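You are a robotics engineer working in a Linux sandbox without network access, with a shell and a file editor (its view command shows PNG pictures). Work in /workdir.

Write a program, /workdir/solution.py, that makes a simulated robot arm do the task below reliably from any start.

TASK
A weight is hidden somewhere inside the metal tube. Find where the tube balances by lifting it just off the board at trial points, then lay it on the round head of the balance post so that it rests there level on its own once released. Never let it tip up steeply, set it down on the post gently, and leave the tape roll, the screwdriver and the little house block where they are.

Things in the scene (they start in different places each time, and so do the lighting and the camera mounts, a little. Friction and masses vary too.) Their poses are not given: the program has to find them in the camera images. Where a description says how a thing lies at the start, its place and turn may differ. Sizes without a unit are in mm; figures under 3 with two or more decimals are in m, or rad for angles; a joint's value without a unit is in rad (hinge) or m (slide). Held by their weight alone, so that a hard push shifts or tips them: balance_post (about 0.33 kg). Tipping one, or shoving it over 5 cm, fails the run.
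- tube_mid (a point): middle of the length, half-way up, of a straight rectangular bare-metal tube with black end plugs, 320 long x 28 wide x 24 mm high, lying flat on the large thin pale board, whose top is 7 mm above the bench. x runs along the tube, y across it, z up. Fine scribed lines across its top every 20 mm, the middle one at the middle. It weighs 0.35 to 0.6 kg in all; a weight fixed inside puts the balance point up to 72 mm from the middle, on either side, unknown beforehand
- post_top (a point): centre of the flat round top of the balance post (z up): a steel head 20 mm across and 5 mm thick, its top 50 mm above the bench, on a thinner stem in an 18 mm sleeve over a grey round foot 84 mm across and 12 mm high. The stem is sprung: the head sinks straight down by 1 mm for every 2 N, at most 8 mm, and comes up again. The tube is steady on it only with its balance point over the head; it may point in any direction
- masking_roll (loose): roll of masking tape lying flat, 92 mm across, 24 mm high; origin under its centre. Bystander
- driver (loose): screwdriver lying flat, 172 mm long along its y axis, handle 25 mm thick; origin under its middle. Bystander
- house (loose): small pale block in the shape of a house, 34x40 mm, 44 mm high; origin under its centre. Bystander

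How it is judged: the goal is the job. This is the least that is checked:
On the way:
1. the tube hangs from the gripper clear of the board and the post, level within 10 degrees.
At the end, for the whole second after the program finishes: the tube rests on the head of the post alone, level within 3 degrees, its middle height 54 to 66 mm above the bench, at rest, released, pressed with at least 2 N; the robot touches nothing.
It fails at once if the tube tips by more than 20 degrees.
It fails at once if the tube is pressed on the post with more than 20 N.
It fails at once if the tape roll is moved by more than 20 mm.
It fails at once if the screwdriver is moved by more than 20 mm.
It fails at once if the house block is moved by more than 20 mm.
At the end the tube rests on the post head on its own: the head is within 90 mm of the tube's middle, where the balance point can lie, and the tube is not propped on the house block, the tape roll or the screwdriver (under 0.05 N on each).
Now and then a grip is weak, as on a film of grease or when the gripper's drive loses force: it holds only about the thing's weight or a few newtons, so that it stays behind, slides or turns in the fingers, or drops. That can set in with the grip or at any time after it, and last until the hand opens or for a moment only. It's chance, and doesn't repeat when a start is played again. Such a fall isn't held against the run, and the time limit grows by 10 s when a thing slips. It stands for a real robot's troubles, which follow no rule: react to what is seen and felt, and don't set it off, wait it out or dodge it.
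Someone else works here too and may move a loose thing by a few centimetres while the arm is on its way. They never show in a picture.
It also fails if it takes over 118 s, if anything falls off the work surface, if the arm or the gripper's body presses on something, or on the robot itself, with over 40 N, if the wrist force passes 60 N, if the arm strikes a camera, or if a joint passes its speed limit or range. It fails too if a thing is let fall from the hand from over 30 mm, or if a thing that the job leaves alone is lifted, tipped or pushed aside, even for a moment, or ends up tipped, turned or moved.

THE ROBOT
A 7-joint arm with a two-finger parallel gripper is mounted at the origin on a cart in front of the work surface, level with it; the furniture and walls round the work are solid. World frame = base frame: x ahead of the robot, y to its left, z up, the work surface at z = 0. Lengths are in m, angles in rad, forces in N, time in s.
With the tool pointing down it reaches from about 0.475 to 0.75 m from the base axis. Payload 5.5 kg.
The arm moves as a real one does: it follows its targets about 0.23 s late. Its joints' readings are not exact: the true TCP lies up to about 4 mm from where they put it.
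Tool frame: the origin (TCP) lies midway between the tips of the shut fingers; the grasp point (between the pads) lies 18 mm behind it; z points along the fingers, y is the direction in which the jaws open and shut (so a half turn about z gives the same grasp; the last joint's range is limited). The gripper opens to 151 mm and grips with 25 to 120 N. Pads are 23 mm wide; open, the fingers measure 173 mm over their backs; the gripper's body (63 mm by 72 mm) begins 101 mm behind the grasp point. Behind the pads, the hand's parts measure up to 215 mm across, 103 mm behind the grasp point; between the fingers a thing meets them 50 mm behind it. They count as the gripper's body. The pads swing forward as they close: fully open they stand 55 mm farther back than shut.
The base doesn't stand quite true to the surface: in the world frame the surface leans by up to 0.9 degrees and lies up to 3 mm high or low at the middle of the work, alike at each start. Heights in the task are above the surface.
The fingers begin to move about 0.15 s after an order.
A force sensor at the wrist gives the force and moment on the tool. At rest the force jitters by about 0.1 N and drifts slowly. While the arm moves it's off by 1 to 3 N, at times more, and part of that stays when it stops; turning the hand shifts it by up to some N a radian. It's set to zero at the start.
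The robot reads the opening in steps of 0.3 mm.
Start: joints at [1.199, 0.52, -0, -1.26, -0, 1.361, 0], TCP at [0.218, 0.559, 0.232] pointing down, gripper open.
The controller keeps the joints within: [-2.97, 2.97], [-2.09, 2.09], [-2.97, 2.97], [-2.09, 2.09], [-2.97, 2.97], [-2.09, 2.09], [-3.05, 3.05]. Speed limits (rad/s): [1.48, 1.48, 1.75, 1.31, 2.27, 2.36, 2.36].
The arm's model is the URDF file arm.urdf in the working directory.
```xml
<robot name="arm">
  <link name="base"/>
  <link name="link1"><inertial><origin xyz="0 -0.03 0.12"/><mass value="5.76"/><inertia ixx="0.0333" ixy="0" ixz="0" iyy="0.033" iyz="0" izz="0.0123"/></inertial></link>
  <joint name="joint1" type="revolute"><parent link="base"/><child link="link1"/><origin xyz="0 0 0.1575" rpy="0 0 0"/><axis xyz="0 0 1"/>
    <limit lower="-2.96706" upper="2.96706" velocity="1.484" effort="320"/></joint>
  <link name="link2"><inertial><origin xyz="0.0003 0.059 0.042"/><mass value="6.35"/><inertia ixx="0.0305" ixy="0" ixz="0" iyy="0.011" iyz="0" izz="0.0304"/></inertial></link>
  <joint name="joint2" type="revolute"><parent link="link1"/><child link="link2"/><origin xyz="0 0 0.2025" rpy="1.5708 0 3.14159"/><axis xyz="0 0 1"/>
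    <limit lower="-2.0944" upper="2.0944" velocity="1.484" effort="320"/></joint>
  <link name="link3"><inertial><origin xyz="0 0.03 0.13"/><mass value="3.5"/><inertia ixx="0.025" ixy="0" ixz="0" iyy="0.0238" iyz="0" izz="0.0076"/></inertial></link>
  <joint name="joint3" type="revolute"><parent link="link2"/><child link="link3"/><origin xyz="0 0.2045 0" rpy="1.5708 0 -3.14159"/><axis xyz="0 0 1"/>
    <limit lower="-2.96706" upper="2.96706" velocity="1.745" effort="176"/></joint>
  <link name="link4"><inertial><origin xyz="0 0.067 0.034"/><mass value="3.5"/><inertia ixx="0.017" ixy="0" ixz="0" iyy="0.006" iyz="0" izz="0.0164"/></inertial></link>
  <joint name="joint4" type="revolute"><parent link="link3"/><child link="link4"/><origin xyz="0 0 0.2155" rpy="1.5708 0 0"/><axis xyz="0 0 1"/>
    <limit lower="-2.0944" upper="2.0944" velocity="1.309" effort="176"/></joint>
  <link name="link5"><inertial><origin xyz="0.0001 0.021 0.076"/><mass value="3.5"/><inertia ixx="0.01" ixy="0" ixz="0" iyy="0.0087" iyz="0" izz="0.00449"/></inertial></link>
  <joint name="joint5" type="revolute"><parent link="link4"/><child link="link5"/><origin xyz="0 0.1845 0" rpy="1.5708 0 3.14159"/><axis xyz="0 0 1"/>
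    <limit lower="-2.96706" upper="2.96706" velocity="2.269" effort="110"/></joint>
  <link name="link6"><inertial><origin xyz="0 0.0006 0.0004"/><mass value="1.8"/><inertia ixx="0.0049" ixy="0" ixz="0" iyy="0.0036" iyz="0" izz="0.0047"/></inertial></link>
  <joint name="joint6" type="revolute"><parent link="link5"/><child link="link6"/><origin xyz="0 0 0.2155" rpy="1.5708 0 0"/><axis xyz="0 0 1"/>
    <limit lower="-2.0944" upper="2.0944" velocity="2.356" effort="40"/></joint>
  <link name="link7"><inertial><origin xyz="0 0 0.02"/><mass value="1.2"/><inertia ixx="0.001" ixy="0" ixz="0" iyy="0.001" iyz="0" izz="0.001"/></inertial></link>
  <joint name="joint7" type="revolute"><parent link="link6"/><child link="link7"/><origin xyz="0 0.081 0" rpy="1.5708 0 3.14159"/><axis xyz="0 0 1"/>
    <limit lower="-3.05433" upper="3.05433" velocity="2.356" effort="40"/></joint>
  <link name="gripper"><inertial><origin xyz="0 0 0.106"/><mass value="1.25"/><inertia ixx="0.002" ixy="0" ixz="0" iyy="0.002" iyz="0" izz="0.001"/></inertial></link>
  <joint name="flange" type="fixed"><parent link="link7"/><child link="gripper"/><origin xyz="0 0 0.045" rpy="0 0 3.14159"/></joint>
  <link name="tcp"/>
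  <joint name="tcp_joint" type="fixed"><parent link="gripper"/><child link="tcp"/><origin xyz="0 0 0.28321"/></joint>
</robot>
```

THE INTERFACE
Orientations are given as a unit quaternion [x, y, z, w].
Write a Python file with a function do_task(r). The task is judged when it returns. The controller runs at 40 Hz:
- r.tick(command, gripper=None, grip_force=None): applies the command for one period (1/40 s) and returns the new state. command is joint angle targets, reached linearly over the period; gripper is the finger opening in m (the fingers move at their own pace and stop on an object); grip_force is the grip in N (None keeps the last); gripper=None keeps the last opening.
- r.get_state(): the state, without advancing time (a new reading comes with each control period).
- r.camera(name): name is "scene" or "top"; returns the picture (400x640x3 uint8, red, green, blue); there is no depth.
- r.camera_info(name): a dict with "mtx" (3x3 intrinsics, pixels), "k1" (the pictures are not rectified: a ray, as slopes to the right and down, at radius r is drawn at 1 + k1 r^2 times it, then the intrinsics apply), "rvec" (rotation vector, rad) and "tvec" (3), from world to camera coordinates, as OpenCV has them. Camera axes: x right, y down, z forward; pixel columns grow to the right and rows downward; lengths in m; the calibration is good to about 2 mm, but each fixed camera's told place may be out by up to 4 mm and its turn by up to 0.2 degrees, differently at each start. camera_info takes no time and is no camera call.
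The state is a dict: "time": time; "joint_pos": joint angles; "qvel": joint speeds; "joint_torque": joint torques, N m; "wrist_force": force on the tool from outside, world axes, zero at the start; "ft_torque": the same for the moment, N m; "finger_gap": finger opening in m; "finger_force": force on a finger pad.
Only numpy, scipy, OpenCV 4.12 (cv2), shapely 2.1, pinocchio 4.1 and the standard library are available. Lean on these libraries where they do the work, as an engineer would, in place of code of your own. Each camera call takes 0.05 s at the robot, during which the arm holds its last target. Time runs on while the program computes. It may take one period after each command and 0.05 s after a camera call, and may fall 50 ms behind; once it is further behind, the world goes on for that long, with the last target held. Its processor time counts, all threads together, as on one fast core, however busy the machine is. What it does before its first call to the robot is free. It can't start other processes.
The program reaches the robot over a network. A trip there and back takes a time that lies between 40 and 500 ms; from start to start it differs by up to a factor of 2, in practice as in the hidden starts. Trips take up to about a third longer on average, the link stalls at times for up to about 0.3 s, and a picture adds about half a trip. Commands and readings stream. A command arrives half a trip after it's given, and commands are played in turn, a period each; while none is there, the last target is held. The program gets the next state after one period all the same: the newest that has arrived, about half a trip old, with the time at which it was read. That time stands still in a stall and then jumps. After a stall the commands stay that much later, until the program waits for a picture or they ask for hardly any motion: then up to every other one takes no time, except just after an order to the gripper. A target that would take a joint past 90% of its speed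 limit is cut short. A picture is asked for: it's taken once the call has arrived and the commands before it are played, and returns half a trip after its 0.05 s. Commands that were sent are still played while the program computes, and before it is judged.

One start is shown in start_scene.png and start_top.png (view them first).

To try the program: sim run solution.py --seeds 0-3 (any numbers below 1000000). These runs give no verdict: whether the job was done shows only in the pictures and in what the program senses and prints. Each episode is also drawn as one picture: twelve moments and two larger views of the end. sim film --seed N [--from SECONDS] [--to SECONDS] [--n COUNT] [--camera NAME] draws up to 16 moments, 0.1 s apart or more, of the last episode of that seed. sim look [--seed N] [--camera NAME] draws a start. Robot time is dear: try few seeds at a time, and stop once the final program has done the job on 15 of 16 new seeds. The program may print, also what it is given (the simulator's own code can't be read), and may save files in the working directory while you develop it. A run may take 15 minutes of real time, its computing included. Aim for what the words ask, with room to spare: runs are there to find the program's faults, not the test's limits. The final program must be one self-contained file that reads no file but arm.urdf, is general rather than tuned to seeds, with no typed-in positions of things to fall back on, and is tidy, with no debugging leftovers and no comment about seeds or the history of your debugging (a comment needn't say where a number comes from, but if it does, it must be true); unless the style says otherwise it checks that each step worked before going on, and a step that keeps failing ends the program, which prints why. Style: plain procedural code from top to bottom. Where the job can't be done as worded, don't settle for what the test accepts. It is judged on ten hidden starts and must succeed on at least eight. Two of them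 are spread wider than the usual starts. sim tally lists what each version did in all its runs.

View /workdir/start_scene.png

View /workdir/start_top.png

```bash
cd /workdir; ls -la; sim --help; nproc; python3 --version
```

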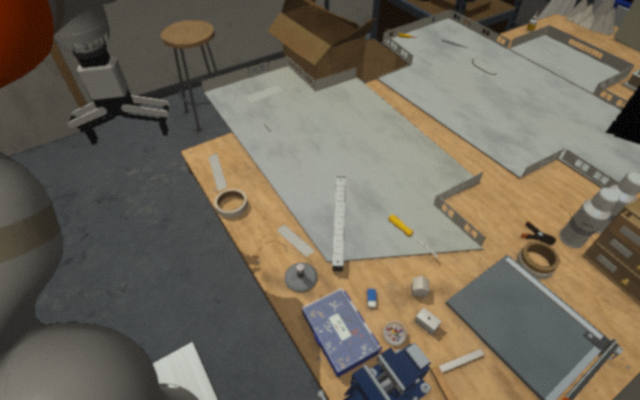

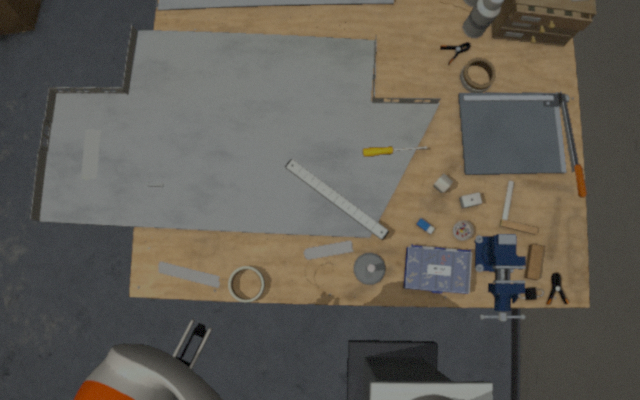

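```text
total 756
drwxr-xr-x  3 agent agent   4096 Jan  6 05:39 .
drwxr-xr-x 23 root  root    4096 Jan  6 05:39 ..
-rw-r--r--  1 agent agent   3295 Jan  1  1970 arm.urdf
drwxr-xr-x  2 agent agent   4096 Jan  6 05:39 pics
-rw-r--r--  1 agent agent 386431 Jan  1  1970 start_scene.png
-rw-r--r--  1 agent agent 368083 Jan  1  1970 start_top.png
usage: sim [-h] {run,look,film,tally} ...

positional arguments:
  {run,look,film,tally}

options:
  -h, --help            show this help message and exit
4
Python 3.13.15
```

```bash
cd /workdir; for c in run look film tally; do sim $c --help; done; ls pics; sim look --seed 1; sim look --seed 2 --camera top; ls pics
```

```text
usage: sim run [-h] [--seeds SEEDS] [--film] program

positional arguments:
  program

options:
  -h, --help     show this help message and exit
  --seeds SEEDS
  --film
usage: sim look [-h] [--seed SEED] [--camera CAMERA]

options:
  -h, --help       show this help message and exit
  --seed SEED
  --camera CAMERA
usage: sim film [-h] [--seed SEED] [--from START] [--to STOP] [--n N]
                [--camera CAMERA]

options:
  -h, --help       show this help message and exit
  --seed SEED
  --from START
  --to STOP
  --n N
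  --camera CAMERA
usage: sim tally [-h] [program]

positional arguments:
  program

options:
  -h, --help  show this help message and exit
picture: /workdir/pics/look_1.png
picture: /workdir/pics/look_2.png
look_1.png
look_2.png
```

View /workdir/pics/look_1.png

View /workdir/pics/look_2.png

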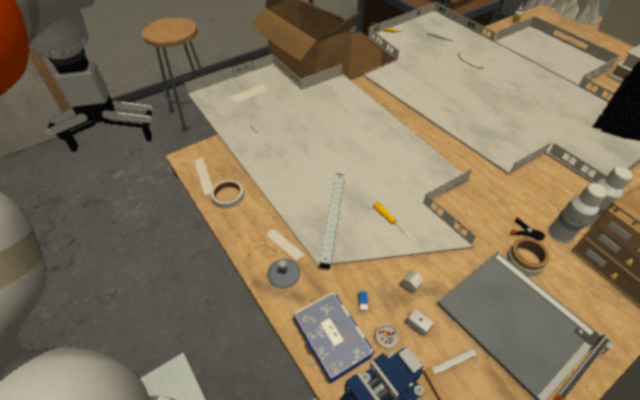

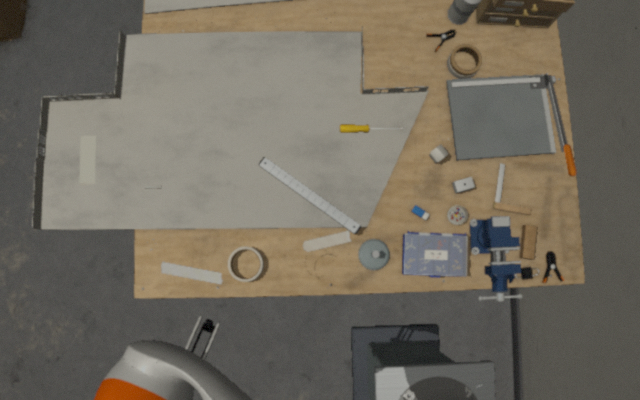

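```bash
cd /workdir; mkdir -p dev data; cat > dev/cap.py <<'E'
import pickle, numpy as np, time, os
def do_task(r):
    s=r.get_state()
    d={'state':s}
    for n in ('top','scene'):
        d[n+'_info']=r.camera_info(n)
        d[n]=[r.camera(n) for _ in range(2)]
        print(n,r.get_state()['time'])
    k=len([f for f in os.listdir('/workdir/data') if f.startswith('cap')])
    pickle.dump(d,open('/workdir/data/cap%d_%d.pkl'%(k,int(time.time()*1000)%100000),'wb'))
    print(k,s,d['top_info'],d['scene_info'])
E
time sim run dev/cap.py --seeds 0-1; ls data pics
```

```text
seed 0: ran (2.66 s)
  peaks (forces smoothed over 0.04 s; joint_speed as a share of its limit): {'wrist_N': 0.02, 'joint_speed': 0.0}
  printed:
    top 0.5833
    scene 1.2667
    1 {'time': 0.0, 'joint_pos': array([ 1.19898644e+00,  5.20192594e-01,  2.61063742e-05, -1.26019452e+00,
           -5.20614157e-08,  1.36116363e+00,  2.59416195e-05]), 'qvel': array([-0.00101164, -0.00019088, -0.00037859,  0.00012295,  0.00028941,
            0.00119855,  0.00014048]), 'joint_torque': array([ 5.12359255e-01, -5.74517209e+01, -1.41658106e-01,  2.73445375e+01,
           -6.64549912e-01, -2.27849061e-02,  2.28596701e-02]), 'wrist_force': array([0., 0., 0.]), 'ft_torque': array([-0.00423751, -0.00274098, -0.00637389]), 'finger_force': 0.0, 'finger_gap': 0.15089999999999998} {'mtx': array([[519.36587234,   0.        , 319.03104281],
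           [  0.        , 519.36587234, 195.30387017],
           [  0.        ,   0.        ,   1.        ]]), 'k1': -0.1499905665384305, 'rvec': array([ 2.15290581, -2.14252669,  0.17385328]), 'tvec': array([0.30449658, 0.62417623, 1.28400509])} {'mtx': array([[399.92501491,   0.        , 322.97442515],
           [  0.        , 399.92501491, 201.05138117],
           [  0.        ,   0.        ,   1.        ]]), 'k1': -0.01483877559770249, 'rvec': array([ 2.35078803, -0.73967612,  0.25298457]), 'tvec': array([-0.32842316,  0.47627251,  0.76826815])}
seed 1: ran (3.01 s)
  peaks (forces smoothed over 0.04 s; joint_speed as a share of its limit): {'wrist_N': 0.02, 'joint_speed': 0.0}
  printed:
    top 0.725
    scene 1.5833
    0 {'time': 0.0, 'joint_pos': array([ 1.19900301e+00,  5.20207787e-01,  2.98558111e-06, -1.26021102e+00,
            4.63128300e-06,  1.36120749e+00, -6.82784947e-06]), 'qvel': array([-0.00089698,  0.00010033,  0.00111743,  0.0008013 ,  0.00038784,
            0.00060335,  0.00036513]), 'joint_torque': array([ 5.15712665e-01, -5.74267683e+01, -1.29662504e-01,  2.73742408e+01,
           -6.42322495e-01, -1.32013778e-02,  2.24689803e-02]), 'wrist_force': array([0., 0., 0.]), 'ft_torque': array([ 0.00628982, -0.01439081,  0.00425767]), 'finger_force': 0.0, 'finger_gap': 0.15089999999999998} {'mtx': array([[519.36587234,   0.        , 319.03104281],
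           [  0.        , 519.36587234, 195.30387017],
           [  0.        ,   0.        ,   1.        ]]), 'k1': -0.1499905665384305, 'rvec': array([ 2.14317465, -2.18304478,  0.15354822]), 'tvec': array([0.29846075, 0.58734062, 1.29771583])} {'mtx': array([[399.92501491,   0.        , 322.97442515],
           [  0.        , 399.92501491, 201.05138117],
           [  0.        ,   0.        ,   1.        ]]), 'k1': -0.01483877559770249, 'rvec': array([ 2.34871921, -0.72781204,  0.27777679]), 'tvec': array([-0.34776308,  0.49910092,  0.74787704])}
2 run
data:
cap0_92299.pkl
cap1_92448.pkl

pics:
look_1.png
look_2.png

real	0m5.555s
user	0m0.026s
sys	0m0.004s
```

```bash
cd /workdir; sed -i 's/    print(k,s.*//' dev/cap.py; sim run dev/cap.py --seeds 2-19 | grep -E "seed|top" | paste - - | head -40; ls data
cat > dev/view.py <<'E'
import pickle,glob,numpy as np,cv2
fs=sorted(glob.glob('/workdir/data/cap*.pkl'))
def ortho(img,info,z,x0=.3,x1=.9,y0=-.3,y1=.45,s=.002):
    X,Y=np.meshgrid(np.arange(x1,x0,-s),np.arange(y1,y0,-s),indexing='ij')
    P=np.stack([X,Y,X*0+z],-1).reshape(-1,3)
    uv,_=cv2.projectPoints(P,np.array(info['rvec']),np.array(info['tvec']),info['mtx'],np.array([info['k1'],0,0,0]))
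    uv=uv.reshape(*X.shape,2).astype(np.float32)
    return cv2.remap(img,uv[...,0],uv[...,1],cv2.INTER_CUBIC)
if __name__=='__main__':
  T=[]
  for f in fs:
    d=pickle.load(open(f,'rb'))
    T.append(ortho(d['top'][0],d['top_info'],0.02))
  cv2.imwrite('/workdir/pics/m.png',np.vstack([np.hstack(T[i:i+5]) for i in range(0,20,5)])[...,::-1])
  for n in('top','scene'):
    i=d[n+'_info'];R=cv2.Rodrigues(i['rvec'])[0];print(n,-R.T@i['tvec'])
E
python3 dev/view.py
```

View /workdir/pics/m.png

```text
seed 2: ran (2.48 s)	    top 0.5083
seed 3: ran (2.81 s)	    top 0.6417
seed 4: ran (2.48 s)	    top 0.5083
seed 5: ran (2.59 s)	    top 0.5583
seed 6: ran (2.99 s)	    top 0.7167
seed 7: ran (2.82 s)	    top 0.65
seed 8: ran (2.76 s)	    top 0.6333
seed 9: ran (2.72 s)	    top 0.6083
seed 10: ran (2.83 s)	    top 0.6583
seed 11: ran (2.53 s)	    top 0.525
seed 12: ran (3.08 s)	    top 0.7583
seed 13: ran (2.73 s)	    top 0.6167
seed 14: ran (2.49 s)	    top 0.5167
seed 15: ran (3.03 s)	    top 0.7417
seed 16: ran (2.92 s)	    top 0.6917
seed 17: ran (2.57 s)	    top 0.55
seed 18: ran (2.76 s)	    top 0.625
seed 19: ran (2.43 s)	    top 0.4833
cap0_92299.pkl
cap10_25061.pkl
cap11_25761.pkl
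cap12_26915.pkl
cap13_27696.pkl
cap14_32413.pkl
cap15_34724.pkl
cap16_35939.pkl
cap17_36210.pkl
cap18_39830.pkl
cap19_41124.pkl
cap1_92448.pkl
cap2_10116.pkl
cap3_11145.pkl
cap4_11291.pkl
cap5_12029.pkl
cap6_18238.pkl
cap7_18717.pkl
cap8_18801.pkl
cap9_19391.pkl
top [0.39664568 0.30286525 1.37985941]
scene [ 0.20445721 -0.26429804  0.89283621]
```

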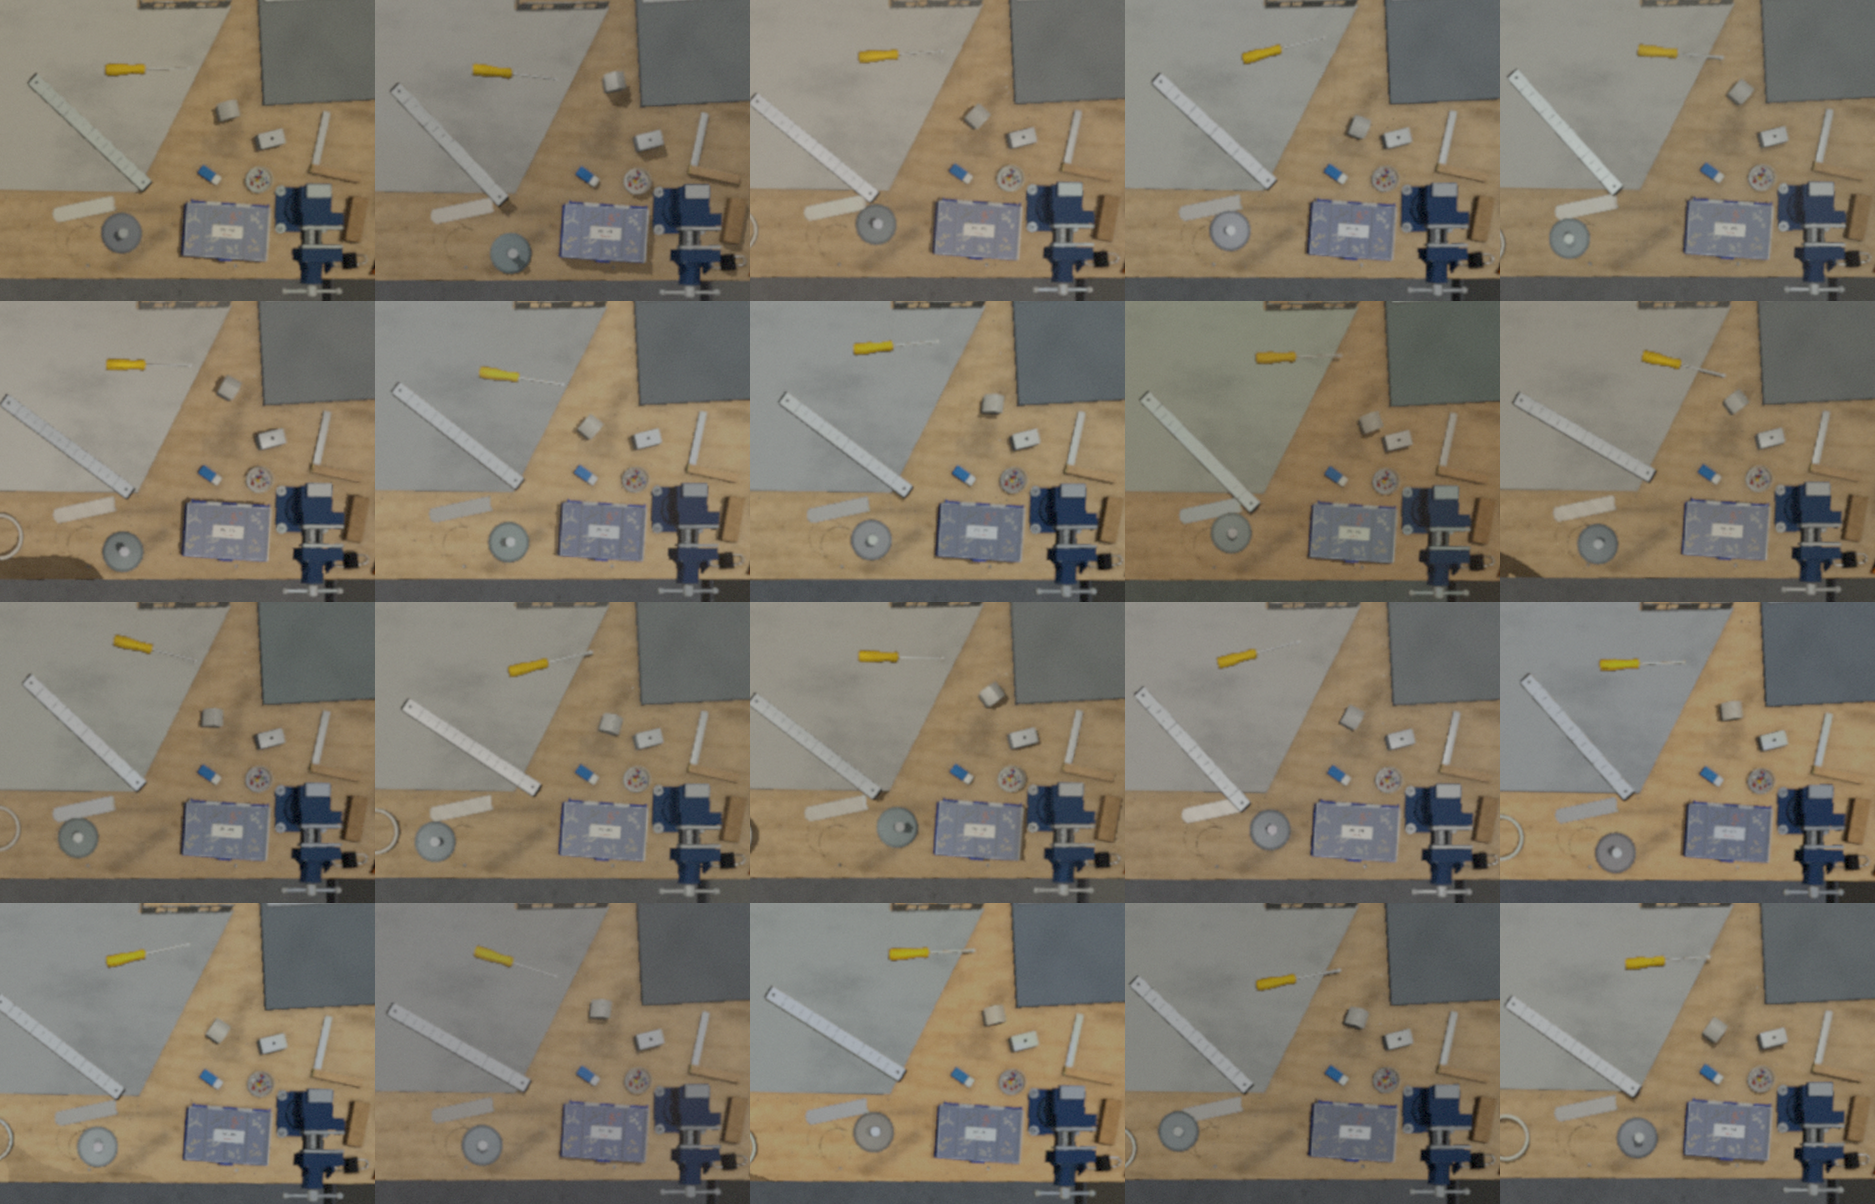

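```bash
cd /workdir; cat > dev/v2.py <<'E'
from view import *
T=[];S=[]
for k in (0,1,8,12):
    d=pickle.load(open(fs[k],'rb'))
    T.append(ortho(d['top'][0],d['top_info'],0.031,.34,.8,.08,.5,.0009))
    S.append(ortho(d['scene'][0],d['scene_info'],0.031,.34,.8,.08,.5,.0009))
    print((d['top'][0].astype(float)-d['top'][1]).std()/1.414)
cv2.imwrite('/workdir/pics/m.png',np.vstack([np.hstack(T),np.hstack(S)])[...,::-1])
E
python3 dev/v2.py
```

View /workdir/pics/m.png

```text
1.820547219811821
1.8107995069749934
1.9507937256967383
1.7452223277307086
```

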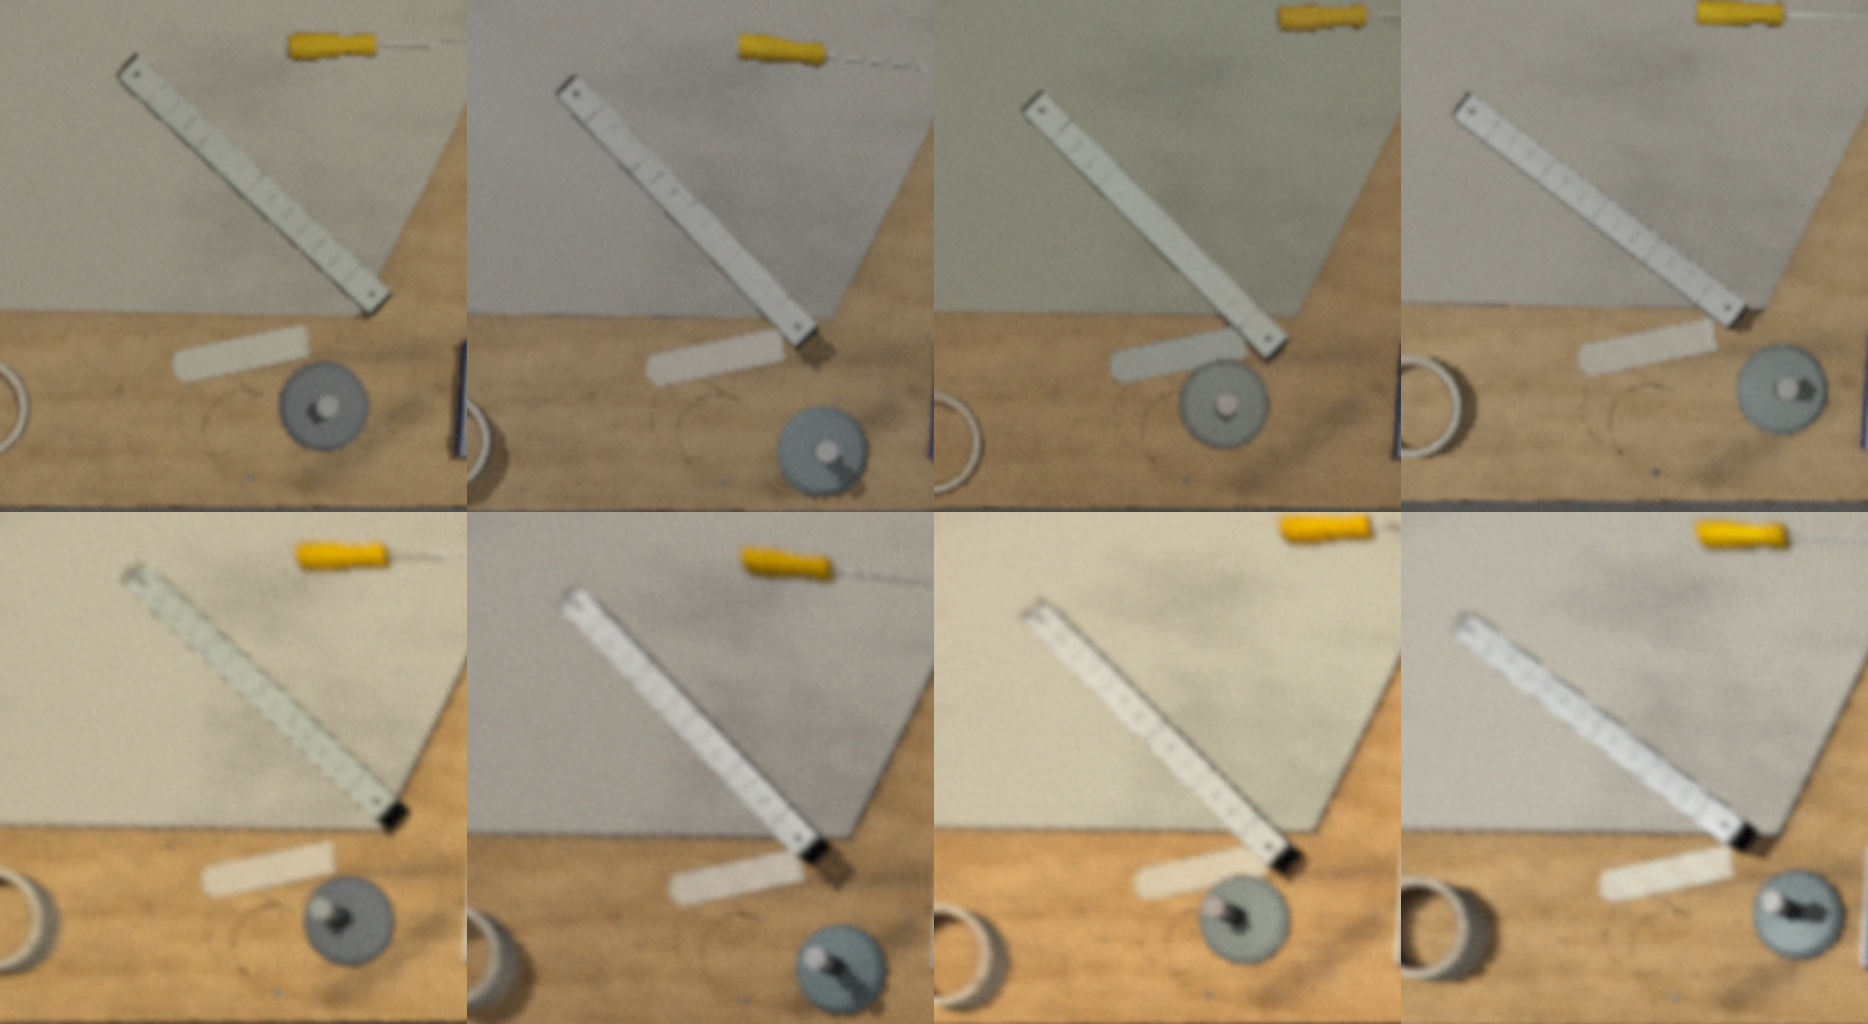

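```bash
cd /workdir; cat > dev/vis.py <<'E'
import cv2
import numpy as np
from scipy.optimize import least_squares
TUBE_L, TUBE_W, TUBE_H = 0.320, 0.028, 0.024
BOARD_H=0.007
FOOT_R, FOOT_H = 0.042, 0.012
HEAD_R, POST_H = 0.010, 0.050
SEARCH_MID, SEARCH_HALF, SEARCH_STEP = np.array([0.58, 0.15]), 0.48, 0.003

def unit(angle):
    return np.array([np.cos(angle), np.sin(angle)])

def sample(view, xy, z):
    """Colours of the picture at the world points (xy, z); xy is rows x columns x 2."""
    image, info = view
    rot = cv2.Rodrigues(np.asarray(info["rvec"], float))[0]
    cam = xy @ rot[:, :2].T + z * rot[:, 2] + np.ravel(info["tvec"])
    ray = cam[..., :2] / cam[..., 2:]
    ray *= 1 + info["k1"] * (ray ** 2).sum(-1, keepdims=True)
    mtx = np.asarray(info["mtx"])
    pixel = (ray @ mtx[:2, :2].T + mtx[:2, 2]).astype(np.float32)
    return cv2.remap(image, pixel, None, cv2.INTER_CUBIC, borderMode=cv2.BORDER_REPLICATE)

def grid(mid, yaw, along, across):
    return mid + along[:, None, None] * unit(yaw) + across[None, :, None] * unit(yaw + np.pi / 2)

def log_grey(colours):
    return np.log(np.maximum(colours.mean(-1), 0) + 10)

def search_tube(view, z):
    ticks = np.arange(-SEARCH_HALF, SEARCH_HALF + 1e-6, SEARCH_STEP)
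    plan = log_grey(sample(view, grid(SEARCH_MID, 0, ticks, ticks), z))
    centre = (len(ticks) - 1) / 2
    half_l = round(TUBE_L / 2 / SEARCH_STEP)
    best = (-np.inf, None, None)
    for yaw in np.radians(np.arange(0, 180, 1.5)):
        turn = cv2.getRotationMatrix2D((centre, centre), -np.degrees(yaw), 1)
        flat = cv2.warpAffine(plan, turn, plan.shape)
        left = np.roll(flat, 3, 1) - np.roll(flat, 5, 1)
        right = np.roll(flat, -3, 1) - np.roll(flat, -5, 1)
        sides = cv2.blur(np.clip(np.minimum(left, right) / 0.08, -1, 1), (1, 2 * half_l - 3))
        strip = cv2.blur(flat, (7, 1))
        ends = sum(np.clip((np.roll(strip, s * (half_l - 3), 0) - np.roll(strip, s * half_l, 0)) / 0.25, -1, 1) for s in (1, -1))
        score = sides + 0.15 * ends
        i, j = np.unravel_index(score.argmax(), score.shape)
        if score[i, j] > best[0]:
            best = (score[i, j], SEARCH_MID + ticks[i] * unit(yaw) + ticks[j] * unit(yaw + np.pi / 2), yaw)
    return best

def steepest_fall(profiles, ticks):
    fall = -np.gradient(profiles, ticks, axis=-1)
    peak = fall.max(-1, keepdims=True)
    weight = np.maximum(fall - 0.6 * peak, 0) + 1e-9
    return (weight * ticks).sum(-1) / weight.sum(-1), peak[..., 0]

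def fit_tube(view, mid, yaw, z):
    for reach in (0.008, 0.005, 0.005):
        along = np.arange(-0.145, 0.1451, 0.002)
        out = TUBE_W / 2 + np.arange(-reach, reach, 0.0005)
        edges=[]
        for side in (1,-1):
            prof = cv2.blur(log_grey(sample(view, grid(mid, yaw, along, side * out), z)), (1, 9))
            edges.append(steepest_fall(prof, out))
        (l, ls), (r_, rs) = edges
        off=(l-r_)/2; w=l+r_
        fit = least_squares(lambda p: p[0]+p[1]*along-off,[0,0],loss='soft_l1',f_scale=0.0005)
        mid = mid + fit.x[0]*unit(yaw+np.pi/2); yaw+=fit.x[1]
        out = TUBE_L/2 + np.arange(-2*reach, reach, 0.0005)
        e=[steepest_fall(log_grey(sample(view, grid(mid,yaw,side*out,np.linspace(-.01,.01,11)),z)).mean(1),out) for side in (1,-1)]
        mid = mid + (e[0][0]-e[1][0])/2*unit(yaw)
    return mid,yaw,dict(w=np.median(w)*1e3,res=np.std(fit.fun)*1e3,L=(e[0][0]+e[1][0])*1e3,s=np.median(np.minimum(ls,rs)),es=min(e[0][1],e[1][1]))

def find_post(view):
    ticks = np.arange(-SEARCH_HALF, SEARCH_HALF + 1e-6, SEARCH_STEP)
    where = grid(SEARCH_MID, 0, ticks, ticks)
    plan = np.log(np.maximum(sample(view, where, FOOT_H),0) + 10)
    angles = np.linspace(0, 2*np.pi, 36, endpoint=False)
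    def shifted(im, radius, a):
        return np.roll(im, -np.round(radius/SEARCH_STEP*unit(a)).astype(int), (0,1))
    inner = sum(shifted(plan,0.032,a) for a in angles)/len(angles)
    score=0
    for a in angles:
        d_out=np.abs(shifted(plan,FOOT_R+0.005,a)-inner).sum(-1)
        d_in=np.abs(shifted(plan,FOOT_R-0.006,a)-inner).sum(-1)
        score=score+np.clip((d_out-2*d_in)/0.3,-1,1)/len(angles)
    head=log_grey(sample(view, where, POST_H))
    spot=cv2.GaussianBlur(head,(0,0),1.3)-cv2.GaussianBlur(head,(0,0),5)
    score=score+0.4*np.clip(cv2.dilate(spot,np.ones((3,3)))/0.1,-1,1)
    i,j=np.unravel_index(score.argmax(),score.shape)
    s2=score.copy(); s2[max(i-10,0):i+10,max(j-10,0):j+10]=-1
    return score[i,j],s2.max(),where[i,j]

def fit_circle(view, mid, radius, z, reach):
    angles = np.linspace(0, 2*np.pi, 72, endpoint=False)
    rays=unit(angles).T
    for _ in range(3):
        out=radius+np.arange(-reach,reach,0.0005)
        prof=sample(view, mid+rays[:,None]*out[None,:,None], z)
        ch=np.linalg.norm(np.gradient(prof,axis=1),axis=-1)
        w=np.maximum(ch-0.6*ch.max(1,keepdims=True),0)+1e-9
        rr=(w*out).sum(1)/w.sum(1)
        fit=least_squares(lambda p: rays@p[:2]+p[2]-rr,[0,0,radius],loss='soft_l1',f_scale=0.0005)
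        mid=mid+fit.x[:2]
    return mid,fit.x[2],np.median(np.abs(fit.fun))
E
cat > dev/t1.py <<'E'
from view import *
from vis import *
import time
cv2.setNumThreads(1)
np.set_printoptions(precision=1,suppress=True)
for f in fs:
    d=pickle.load(open(f,'rb'))
    v=(np.mean(d['top'],0).astype(np.float32),d['top_info']); vs=(np.mean(d['scene'],0).astype(np.float32),d['scene_info'])
    t=time.time(); s,m,y=search_tube(v,.031); t1=time.time()-t
    m2,y2,q=fit_tube(v,m,y,.031); m3,y3,q3=fit_tube(vs,m2,y2,.031)
    print('tube %.2f'%s,m2*1e3,'%.1f r=%.0f'%(np.degrees(y2),1e3*np.hypot(*m2)),(m2-m)*1e3,{k:round(float(x),1) for k,x in q.items()},'scene',(m3-m2)*1e3,'%.2f'%np.degrees(y3-y2),{k:round(float(x),1) for k,x in q3.items()})
    t=time.time(); s,s2,p=find_post(v); t2=time.time()-t
    p2,R,e=fit_circle(v,p,FOOT_R,FOOT_H,.007); p3,R3,e3=fit_circle(v,p2,HEAD_R,POST_H,.005);p4,R4,e4=fit_circle(vs,p2,FOOT_R,FOOT_H,.009)
    print('    post %.2f %.2f'%(s,s2),p2*1e3,'r=%.0f'%(1e3*np.hypot(*p2)),np.array([R,e])*1e3,'head',(p3-p2)*1e3,np.array([R3,e3])*1e3,'scene',(p4-p2)*1e3,np.array([R4,e4])*1e3,'%.2f %.2f'%(t1,t2))
E
python3 dev/t1.py
```

```text
tube 1.07 [634.5 271.4] 46.9 r=690 [-1.7  1.1] {'w': 25.8, 'res': 0.3, 'L': 310.5, 's': 20.2, 'es': 126.2} scene [ 2.4 -7.3] -0.10 {'w': 22.8, 'res': 0.4, 'L': 312.0, 's': 12.8, 'es': 22.3}
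    post 1.13 0.74 [434.7 207.5] r=482 [41.4  0.2] head [-0.2 -0.5] [9.5 0.4] scene [  1.9 -11.5] [41.9  0.4] 0.27 0.24
tube 1.24 [610.9 301.8] 43.6 r=681 [-0.7  1.9] {'w': 26.4, 'res': 0.3, 'L': 311.2, 's': 34.4, 'es': 118.2} scene [-1.1 -2.2] 0.03 {'w': 26.2, 'res': 0.2, 'L': 312.2, 's': 32.9, 'es': 29.0}
    post 1.04 0.73 [394.  178.5] r=433 [41.5  0.6] head [ 0.1 -0.4] [9.5 0.2] scene [-2.6 -7.5] [42.1  0.8] 0.26 0.17
tube 1.29 [604.1 322.8] 50.8 r=685 [-0.4 -0.4] {'w': 26.1, 'res': 0.1, 'L': 310.9, 's': 34.1, 'es': 108.4} scene [0.5 0.6] 0.02 {'w': 24.7, 'res': 0.6, 'L': 311.9, 's': 12.4, 'es': 21.0}
    post 0.87 0.65 [452.6 198.7] r=494 [41.4  0.4] head [-0.4 -1. ] [9.7 0.2] scene [-1.  -4.7] [42.1  0.4] 0.19 0.18
tube 1.30 [637.  272.5] 47.4 r=693 [-0.3  0.5] {'w': 27.2, 'res': 0.2, 'L': 311.0, 's': 39.4, 'es': 132.2} scene [-2.  -7.1] 0.12 {'w': 26.4, 'res': 0.2, 'L': 312.9, 's': 40.9, 'es': 28.3}
    post 0.73 0.72 [ 276.9 -166.3] r=323 [42.6  3.1] head [-3.1 -1.7] [10.5  1. ] scene [-0.8  0.6] [42.6  2.3] 0.24 0.20
tube 1.30 [635.1 320.1] 42.1 r=711 [-0.6 -1.1] {'w': 26.7, 'res': 0.2, 'L': 311.9, 's': 46.6, 'es': 122.0} scene [-5.2 -1.7] 0.10 {'w': 26.0, 'res': 0.4, 'L': 312.7, 's': 17.6, 'es': 20.9}
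    post 0.83 0.62 [424.7 312.6] r=527 [40.9  0.7] head [-1.4  0.1] [9.5 0.3] scene [-5.8 -7.1] [42.2  0.4] 0.21 0.17
tube 1.01 [608.4 316.1] 53.7 r=686 [0.9 0.7] {'w': 24.5, 'res': 0.2, 'L': 310.7, 's': 19.2, 'es': 103.0} scene [-1. -2.] 0.31 {'w': 25.4, 'res': 1.7, 'L': 310.5, 's': 3.0, 'es': 18.6}
    post 0.85 0.74 [400.4 205.2] r=450 [40.9  0.5] head [-0.5 -0.6] [9.4 0.4] scene [-1.9 -7.8] [42.2  0.4] 0.18 0.21
tube 1.30 [630.3 285.2] 52.1 r=692 [-0.4  0.2] {'w': 27.0, 'res': 0.1, 'L': 310.8, 's': 38.7, 'es': 98.1} scene [-0.6 -7.2] -0.29 {'w': 27.0, 'res': 0.5, 'L': 313.0, 's': 34.5, 'es': 26.0}
    post 0.67 0.67 [ 274.4 -167.8] r=322 [41.2  2.5] head [-0.9  1.4] [8.3 1.1] scene [ 2.6 -1.9] [40.4  2.5] 0.27 0.22
tube 1.29 [612.1 259.4] 53.1 r=665 [1.5 0.5] {'w': 26.8, 'res': 0.1, 'L': 311.2, 's': 40.4, 'es': 113.7} scene [2.4 2.3] -0.21 {'w': 25.8, 'res': 0.6, 'L': 313.3, 's': 26.8, 'es': 26.0}
    post 0.79 0.74 [ 485.1 -152. ] r=508 [42.7  3. ] head [ 0.7 -3.7] [8.1 1.1] scene [ 5.3 -2.4] [46.6  2.4] 0.27 0.22
tube 1.30 [598.  300.9] 44.9 r=669 [-1.1  0.3] {'w': 26.3, 'res': 0.2, 'L': 311.2, 's': 44.1, 'es': 117.8} scene [ 1.3 -2.1] 0.16 {'w': 25.4, 'res': 0.4, 'L': 311.5, 's': 19.1, 'es': 21.7}
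    post 0.98 0.72 [437.2 238.3] r=498 [41.3  0.5] head [-0.9 -0.7] [9.  0.4] scene [ 1.3 -7.2] [42.3  0.4] 0.27 0.22
tube 1.28 [627.1 282. ] 60.1 r=688 [-1.1  0.5] {'w': 26.1, 'res': 0.1, 'L': 309.9, 's': 34.3, 'es': 115.2} scene [-0.9 -9.6] -0.09 {'w': 22.7, 'res': 0.6, 'L': 308.3, 's': 8.8, 'es': 17.3}
    post 1.03 0.69 [415.3 255.1] r=487 [41.1  0.4] head [-1.1 -0. ] [9.3 0.2] scene [ -2.1 -12.9] [41.8  0.5] 0.27 0.22
tube 1.30 [637.5 282.2] 46.9 r=697 [-0.6  1.2] {'w': 26.7, 'res': 0.1, 'L': 310.7, 's': 38.5, 'es': 105.3} scene [-9.3 -8.7] 0.01 {'w': 25.0, 'res': 0.3, 'L': 311.1, 's': 16.6, 'es': 29.5}
    post 0.90 0.77 [429.7 294.7] r=521 [41.2  0.6] head [-0.7  0.1] [9.4 0.2] scene [ -9.7 -13.3] [42.1  0.6] 0.21 0.20
tube 1.30 [609.1 258.4] 56.8 r=662 [-2.  -0.2] {'w': 27.2, 'res': 0.1, 'L': 312.2, 's': 46.1, 'es': 134.8} scene [-4.3 -0.3] -0.16 {'w': 27.0, 'res': 0.8, 'L': 312.2, 's': 27.7, 'es': 28.1}
    post 0.92 0.69 [422.1 329.9] r=536 [41.1  0.5] head [-0.8  0.9] [9.2 0.3] scene [-6.8 -5.5] [42.5  0.6] 0.20 0.18
tube 1.28 [610.8 321. ] 52.5 r=690 [-2.3 -0.3] {'w': 25.8, 'res': 0.1, 'L': 312.0, 's': 31.1, 'es': 108.6} scene [-7.9 -0.6] 0.01 {'w': 25.4, 'res': 0.4, 'L': 312.1, 's': 24.4, 'es': 20.0}
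    post 1.17 0.70 [450.2 155.8] r=476 [41.4  0.5] head [ 0.1 -1.4] [9.2 0.3] scene [-6.4 -6.5] [40.7  1.4] 0.19 0.18
tube 1.29 [605.1 315.7] 42.6 r=683 [-0.5  1.4] {'w': 26.2, 'res': 0.3, 'L': 311.6, 's': 41.0, 'es': 113.3} scene [-3.  -0.8] 0.15 {'w': 26.0, 'res': 1.0, 'L': 309.8, 's': 1.6, 'es': 13.5}
    post 0.71 0.61 [ 487.1 -151.1] r=510 [42.9  3.5] head [1.8 3. ] [9.1 1.7] scene [ 8.4 11.2] [44.2  2.5] 0.23 0.18
tube 1.30 [629.6 296.1] 41.5 r=696 [-0.6  0. ] {'w': 26.7, 'res': 0.2, 'L': 310.5, 's': 40.6, 'es': 122.9} scene [-0.5 -2.4] 0.28 {'w': 26.6, 'res': 0.1, 'L': 312.5, 's': 32.6, 'es': 30.9}
    post 0.75 0.74 [399.3 219.6] r=456 [41.3  0.4] head [-0.1 -0.5] [9.4 0.2] scene [-0.7 -8. ] [41.9  0.4] 0.27 0.19
tube 1.29 [613.  333.7] 52.6 r=698 [ 1.5 -0.1] {'w': 26.5, 'res': 0.1, 'L': 310.3, 's': 37.5, 'es': 131.4} scene [-1.4 -2.7] 0.30 {'w': 26.5, 'res': 0.4, 'L': 311.3, 's': 30.3, 'es': 30.7}
    post 0.75 0.69 [ 481.4 -144.6] r=503 [42.8  3.3] head [-0.5  1.2] [8.6 0.9] scene [6.8 1.1] [45.8  2.4] 0.20 0.19
tube 1.29 [611.1 283.1] 60.6 r=673 [0.4 1.9] {'w': 26.8, 'res': 0.1, 'L': 311.2, 's': 38.6, 'es': 103.5} scene [0.3 0.7] -0.09 {'w': 26.9, 'res': 0.2, 'L': 311.6, 's': 35.9, 'es': 24.8}
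    post 0.69 0.61 [212.5 591.6] r=629 [42.8  2.2] head [-0.  -0.2] [7.2 1.1] scene [-5.6 -0.6] [41.5  2.2] 0.23 0.18
tube 1.30 [637.8 279.6] 58.0 r=696 [-0.6 -0. ] {'w': 27.3, 'res': 0.1, 'L': 311.5, 's': 40.3, 'es': 113.7} scene [ 4.  -0.9] 0.00 {'w': 26.6, 'res': 0.3, 'L': 312.4, 's': 33.5, 'es': 28.7}
    post 0.80 0.80 [ 276.  -161.3] r=320 [42.8  2.1] head [0.2 2.6] [9.6 0.9] scene [-9.3  6.2] [40.   2.4] 0.19 0.17
tube 1.29 [636.6 317.9] 46.7 r=712 [-0.5 -1.2] {'w': 26.5, 'res': 0.2, 'L': 311.0, 's': 41.7, 'es': 130.2} scene [-5.9 -3.6] -0.14 {'w': 25.5, 'res': 0.3, 'L': 310.8, 's': 22.0, 'es': 23.0}
    post 0.79 0.77 [ 489.2 -147.2] r=511 [43.1  3.1] head [-0.8 -2.3] [9.4 0.9] scene [6.5 8.1] [44.4  2.4] 0.19 0.17
tube 1.29 [612.5 304.5] 54.9 r=684 [0.4 1.8] {'w': 26.5, 'res': 0.2, 'L': 311.6, 's': 41.3, 'es': 107.2} scene [-7.7 -0.1] -0.03 {'w': 27.6, 'res': 0.2, 'L': 315.3, 's': 22.6, 'es': 26.5}
    post 0.88 0.87 [430.9 175.4] r=465 [41.2  0.5] head [-0.1 -0.3] [9.4 0.2] scene [-9.3 -4. ] [41.8  0.4] 0.17 0.17
```

```bash
cd /workdir; python3 - <<'E'
s=open('dev/vis.py').read()
a=s.index('def find_post');b=s.index('def fit_circle')
s=s[:a]+'''def warmth(colours):
    logs=np.log(np.maximum(colours, 0) + 10)
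    return logs[...,0]-logs[...,2]

def find_post(view):
    ticks = np.arange(-SEARCH_HALF, SEARCH_HALF + 1e-6, SEARCH_STEP)
    where = grid(SEARCH_MID, 0, ticks, ticks)
    warm = cv2.GaussianBlur(warmth(sample(view, where, FOOT_H)),(0,0),0.7)
    angles = np.linspace(0, 2*np.pi, 36, endpoint=False)
    def shifted(im, radius, a):
        return np.roll(im, -np.round(radius/SEARCH_STEP*unit(a)).astype(int), (0,1))
    inner = sum(shifted(warm,0.028,a) for a in angles)/len(angles)
    score=0
    for a in angles:
        d_out=shifted(warm,FOOT_R+0.006,a)-inner
        d_in=np.abs(shifted(warm,FOOT_R-0.006,a)-inner)
        score=score+np.clip((d_out-2*d_in)/0.3,-1,1)/len(angles)
    head=log_grey(sample(view, where, POST_H))
    spot=cv2.GaussianBlur(head,(0,0),1.3)-cv2.GaussianBlur(head,(0,0),5)
    score=score+0.2*np.clip(cv2.dilate(spot,np.ones((3,3)))/0.1,-1,1)
    i,j=np.unravel_index(score.argmax(),score.shape)
    s2=score.copy(); s2[max(i-10,0):i+10,max(j-10,0):j+10]=-1
    return score[i,j],s2.max(),where[i,j]

'''+s[b:]
open('dev/vis.py','w').write(s)
E
python3 dev/t1.py | grep post
cat > dev/arm.py <<'E'
import pinocchio as pin, pickle, time
MODEL = pin.buildModelFromUrdf("arm.urdf"); DATA = MODEL.createData(); TCP = MODEL.getFrameId("tcp")
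DT=0.025
LOG=[];PICS=[];G={}
def fk(q):
    pin.framesForwardKinematics(MODEL, DATA, np.asarray(q)); return DATA.oMf[TCP].copy()
def rot(yaw):
    c,s=np.cos(yaw),np.sin(yaw)
    return np.array([[c,s,0],[s,-c,0],[0,0,-1.]])
def ik(p,yaw,q):
    goal=pin.SE3(rot(yaw),np.array(p,float)); q=q.copy(); free=[0,1,3,4,5,6]
    for _ in range(30):
        e=pin.log6(fk(q).actInv(goal)).vector
        if np.abs(e).max()<1e-6: break
        J=pin.computeFrameJacobian(MODEL,DATA,q,TCP)[:,free]
        q[free]+=np.linalg.solve(J.T@J+1e-6*np.eye(6),J.T@e)
    return q
def tick(r,tag='',**k):
    s=r.tick(G['q'],**k); LOG.append((tag,s,G['p'].copy(),G['yaw'])); return s
def hold(r,T,tag='',**k):
    for _ in range(int(T/DT)): s=tick(r,tag,**k)
    return s
def move(r,p,yaw,T,tag='mv'):
    p0,y0=G['p'].copy(),G['yaw']; n=int(T/DT)
    for i in range(1,n+1):
        u=i/n;u=u**3*(10-15*u+6*u*u)
        G['p']=p0+(np.array(p)-p0)*u;G['yaw']=y0+(yaw-y0)*u
        G['q']=ik(G['p'],G['yaw'],G['q']); tick(r,tag)
def snap(r,tag):
    for n in('top','scene'): PICS.append((tag,n,r.camera(n),r.camera_info(n),G['p'].copy(),G['yaw']))
def begin(r):
    G['q']=np.array(r.get_state()['joint_pos']);T=fk(G['q']);G['p']=T.translation.copy();G['yaw']=np.arctan2(T.rotation[1,0],T.rotation[0,0])
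    print('yaw0',G['yaw'])
E
cat > dev/e1b.py <<'E'
def do_task(r):
    begin(r); snap(r,'start')
    v=(PICS[0][2].astype(np.float32),PICS[0][3])
    s,m,y=search_tube(v,.031); m,y,_=fit_tube(v,m,y,.031)
    _,_,p=find_post(v); p,_,_=fit_circle(v,p,FOOT_R,FOOT_H,.007)
    y+=np.pi*np.round((G['yaw']-0.75-y)/np.pi)
    print(m,y,p)
    try:
        hold(r,.1,gripper=0.0,grip_force=25)
        move(r,[*m,.08],y,3); hold(r,1,'hover'); snap(r,'hover')
        move(r,[*m,.043],y,1); s=hold(r,1,'pre'); f0=s['wrist_force'][2]
        while G['p'][2]>0.012:
            G['p'][2]-=0.003*DT; G['q']=ik(G['p'],y,G['q']); s=tick(r,'probe')
            if s['wrist_force'][2]-f0>3: break
        z=fk(s['joint_pos']).translation[2]; print('touch',z,G['p'][2])
        hold(r,.3,'probed')
        move(r,[*m,z+.015],y,.6); hold(r,1.5,'open',gripper=.07)
        zg=z-.024+.005-.001
        move(r,[*m,zg],y,1); hold(r,2,'low'); snap(r,'low')
        hold(r,2,'grip',gripper=0,grip_force=80)
        move(r,[*m,zg+.008],y,1); hold(r,3,'lift')
        move(r,[*m,zg+.001],y,1); hold(r,1,'down'); hold(r,3,'rel',gripper=.05)
        hold(r,2,'grip2',gripper=0,grip_force=120)
        move(r,[*m,zg+.008],y,1); hold(r,3,'lift2'); snap(r,'lift')
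        move(r,[*m,zg+.06],y,1.5); hold(r,2,'high')
        move(r,[*p,zg+.06],y,3); hold(r,2,'post'); snap(r,'post0')
        for a in (0.8,1.57):
            move(r,[*p,zg+.06],y+a,2); hold(r,2,'post%.1f'%a); snap(r,'post%.1f'%a)
        move(r,[*m,zg+.06],y,3);move(r,[*m,zg+.001],y,2);hold(r,1,'down'); hold(r,2,'rel2',gripper=.05)
    finally:
        pickle.dump((LOG,PICS),open('/workdir/data/e1.pkl','wb'))
E
cat dev/vis.py dev/arm.py dev/e1b.py > dev/e1.py; sim run dev/e1.py --seeds 0
```

```text
    post 1.19 0.78 [434.6 207.5] r=482 [41.4  0.3] head [-0.2 -0.5] [9.5 0.4] scene [  1.8 -11.6] [41.9  0.4] 0.19 0.05
    post 1.20 0.71 [394.  178.5] r=433 [41.5  0.7] head [ 0.1 -0.4] [9.5 0.2] scene [-2.6 -7.6] [42.1  0.8] 0.25 0.05
    post 1.10 0.59 [452.6 198.7] r=494 [41.5  0.4] head [-0.4 -1. ] [9.7 0.2] scene [-1.  -4.7] [42.1  0.5] 0.18 0.03
    post 1.06 0.77 [441.1 241.6] r=503 [39.2  0.6] head [-1.9 -1. ] [9.2 0.3] scene [ -3.2 -12.9] [41.6  0.5] 0.18 0.03
    post 1.10 0.51 [424.7 312.6] r=527 [40.9  0.6] head [-1.4  0. ] [9.5 0.3] scene [-5.8 -7.2] [42.2  0.4] 0.19 0.04
    post 1.20 0.75 [400.4 205.2] r=450 [40.9  0.5] head [-0.5 -0.6] [9.4 0.4] scene [-1.8 -7.9] [42.2  0.4] 0.19 0.04
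    post 1.20 0.52 [418.8 183.2] r=457 [41.2  0.4] head [ 0.  -0.5] [9.2 0.2] scene [ -1.7 -10.1] [41.6  0.4] 0.18 0.04
    post 1.20 0.77 [424.1 208.9] r=473 [40.6  0.6] head [-1.8 -1.1] [9.2 0.3] scene [ 1.1 -2. ] [41.7  0.4] 0.18 0.03
    post 1.00 0.51 [437.2 238.2] r=498 [41.3  0.5] head [-0.9 -0.7] [9.  0.4] scene [ 1.2 -7.1] [42.3  0.4] 0.19 0.04
    post 1.20 0.72 [415.3 255.1] r=487 [41.1  0.5] head [-1.1 -0.1] [9.3 0.2] scene [ -2.1 -12.9] [41.8  0.5] 0.19 0.04
    post 0.99 0.72 [429.7 294.7] r=521 [41.2  0.5] head [-0.7  0.1] [9.4 0.2] scene [ -9.6 -13.3] [42.1  0.6] 0.19 0.03
    post 1.15 0.71 [422.1 329.8] r=536 [41.1  0.4] head [-0.8  0.9] [9.2 0.3] scene [-6.8 -5.4] [42.5  0.6] 0.17 0.04
    post 1.20 0.69 [450.2 155.8] r=476 [41.4  0.5] head [ 0.1 -1.4] [9.2 0.3] scene [-6.6 -6.5] [40.7  1.4] 0.17 0.04
    post 1.20 0.76 [445.7 160. ] r=474 [39.2  0.7] head [-0.8 -0.4] [9.2 0.2] scene [-2.6 -3.5] [41.7  0.7] 0.18 0.03
    post 1.19 0.73 [399.4 219.7] r=456 [41.3  0.4] head [-0.2 -0.6] [9.4 0.2] scene [-0.8 -8.1] [41.9  0.4] 0.19 0.04
    post 1.20 0.74 [414.1 255.3] r=486 [40.3  0.6] head [-1.   0.7] [8.7 0.2] scene [-2.6 -8.3] [42.   0.4] 0.19 0.04
    post 1.20 0.44 [417.6 237.2] r=480 [40.3  0.6] head [-1.8 -0.5] [9.1 0.2] scene [-2.1 -3.8] [41.6  0.4] 0.26 0.06
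    post 1.09 0.72 [443.1 202.8] r=487 [41.1  0.4] head [-0.3  0.1] [9.3 0.2] scene [ 1.9 -5.7] [41.9  0.5] 0.26 0.06
    post 1.11 0.82 [444.6 343.9] r=562 [41.   0.5] head [-1.1  0.1] [8.8 0.3] scene [-6.3 -8.8] [42.2  0.8] 0.27 0.04
    post 1.20 0.77 [430.9 175.5] r=465 [41.2  0.5] head [-0.1 -0.4] [9.4 0.2] scene [-9.2 -4.1] [41.8  0.4] 0.24 0.04
seed 0: ran (63.68 s, 0.16 s of it while the program computed)
  peaks (forces smoothed over 0.04 s; joint_speed as a share of its limit): {'wrist_N': 35.97, 'joint_speed': 0.35}
  printed:
    yaw0 1.1989866909914029
    [0.60917546 0.2584222 ] 0.9915902814216339 [0.42199607 0.32977015]
    touch 0.031236213393723455 0.029950000000000226
seed 0 drawn, picture: /workdir/pics/film_21_0.png
1 run
```

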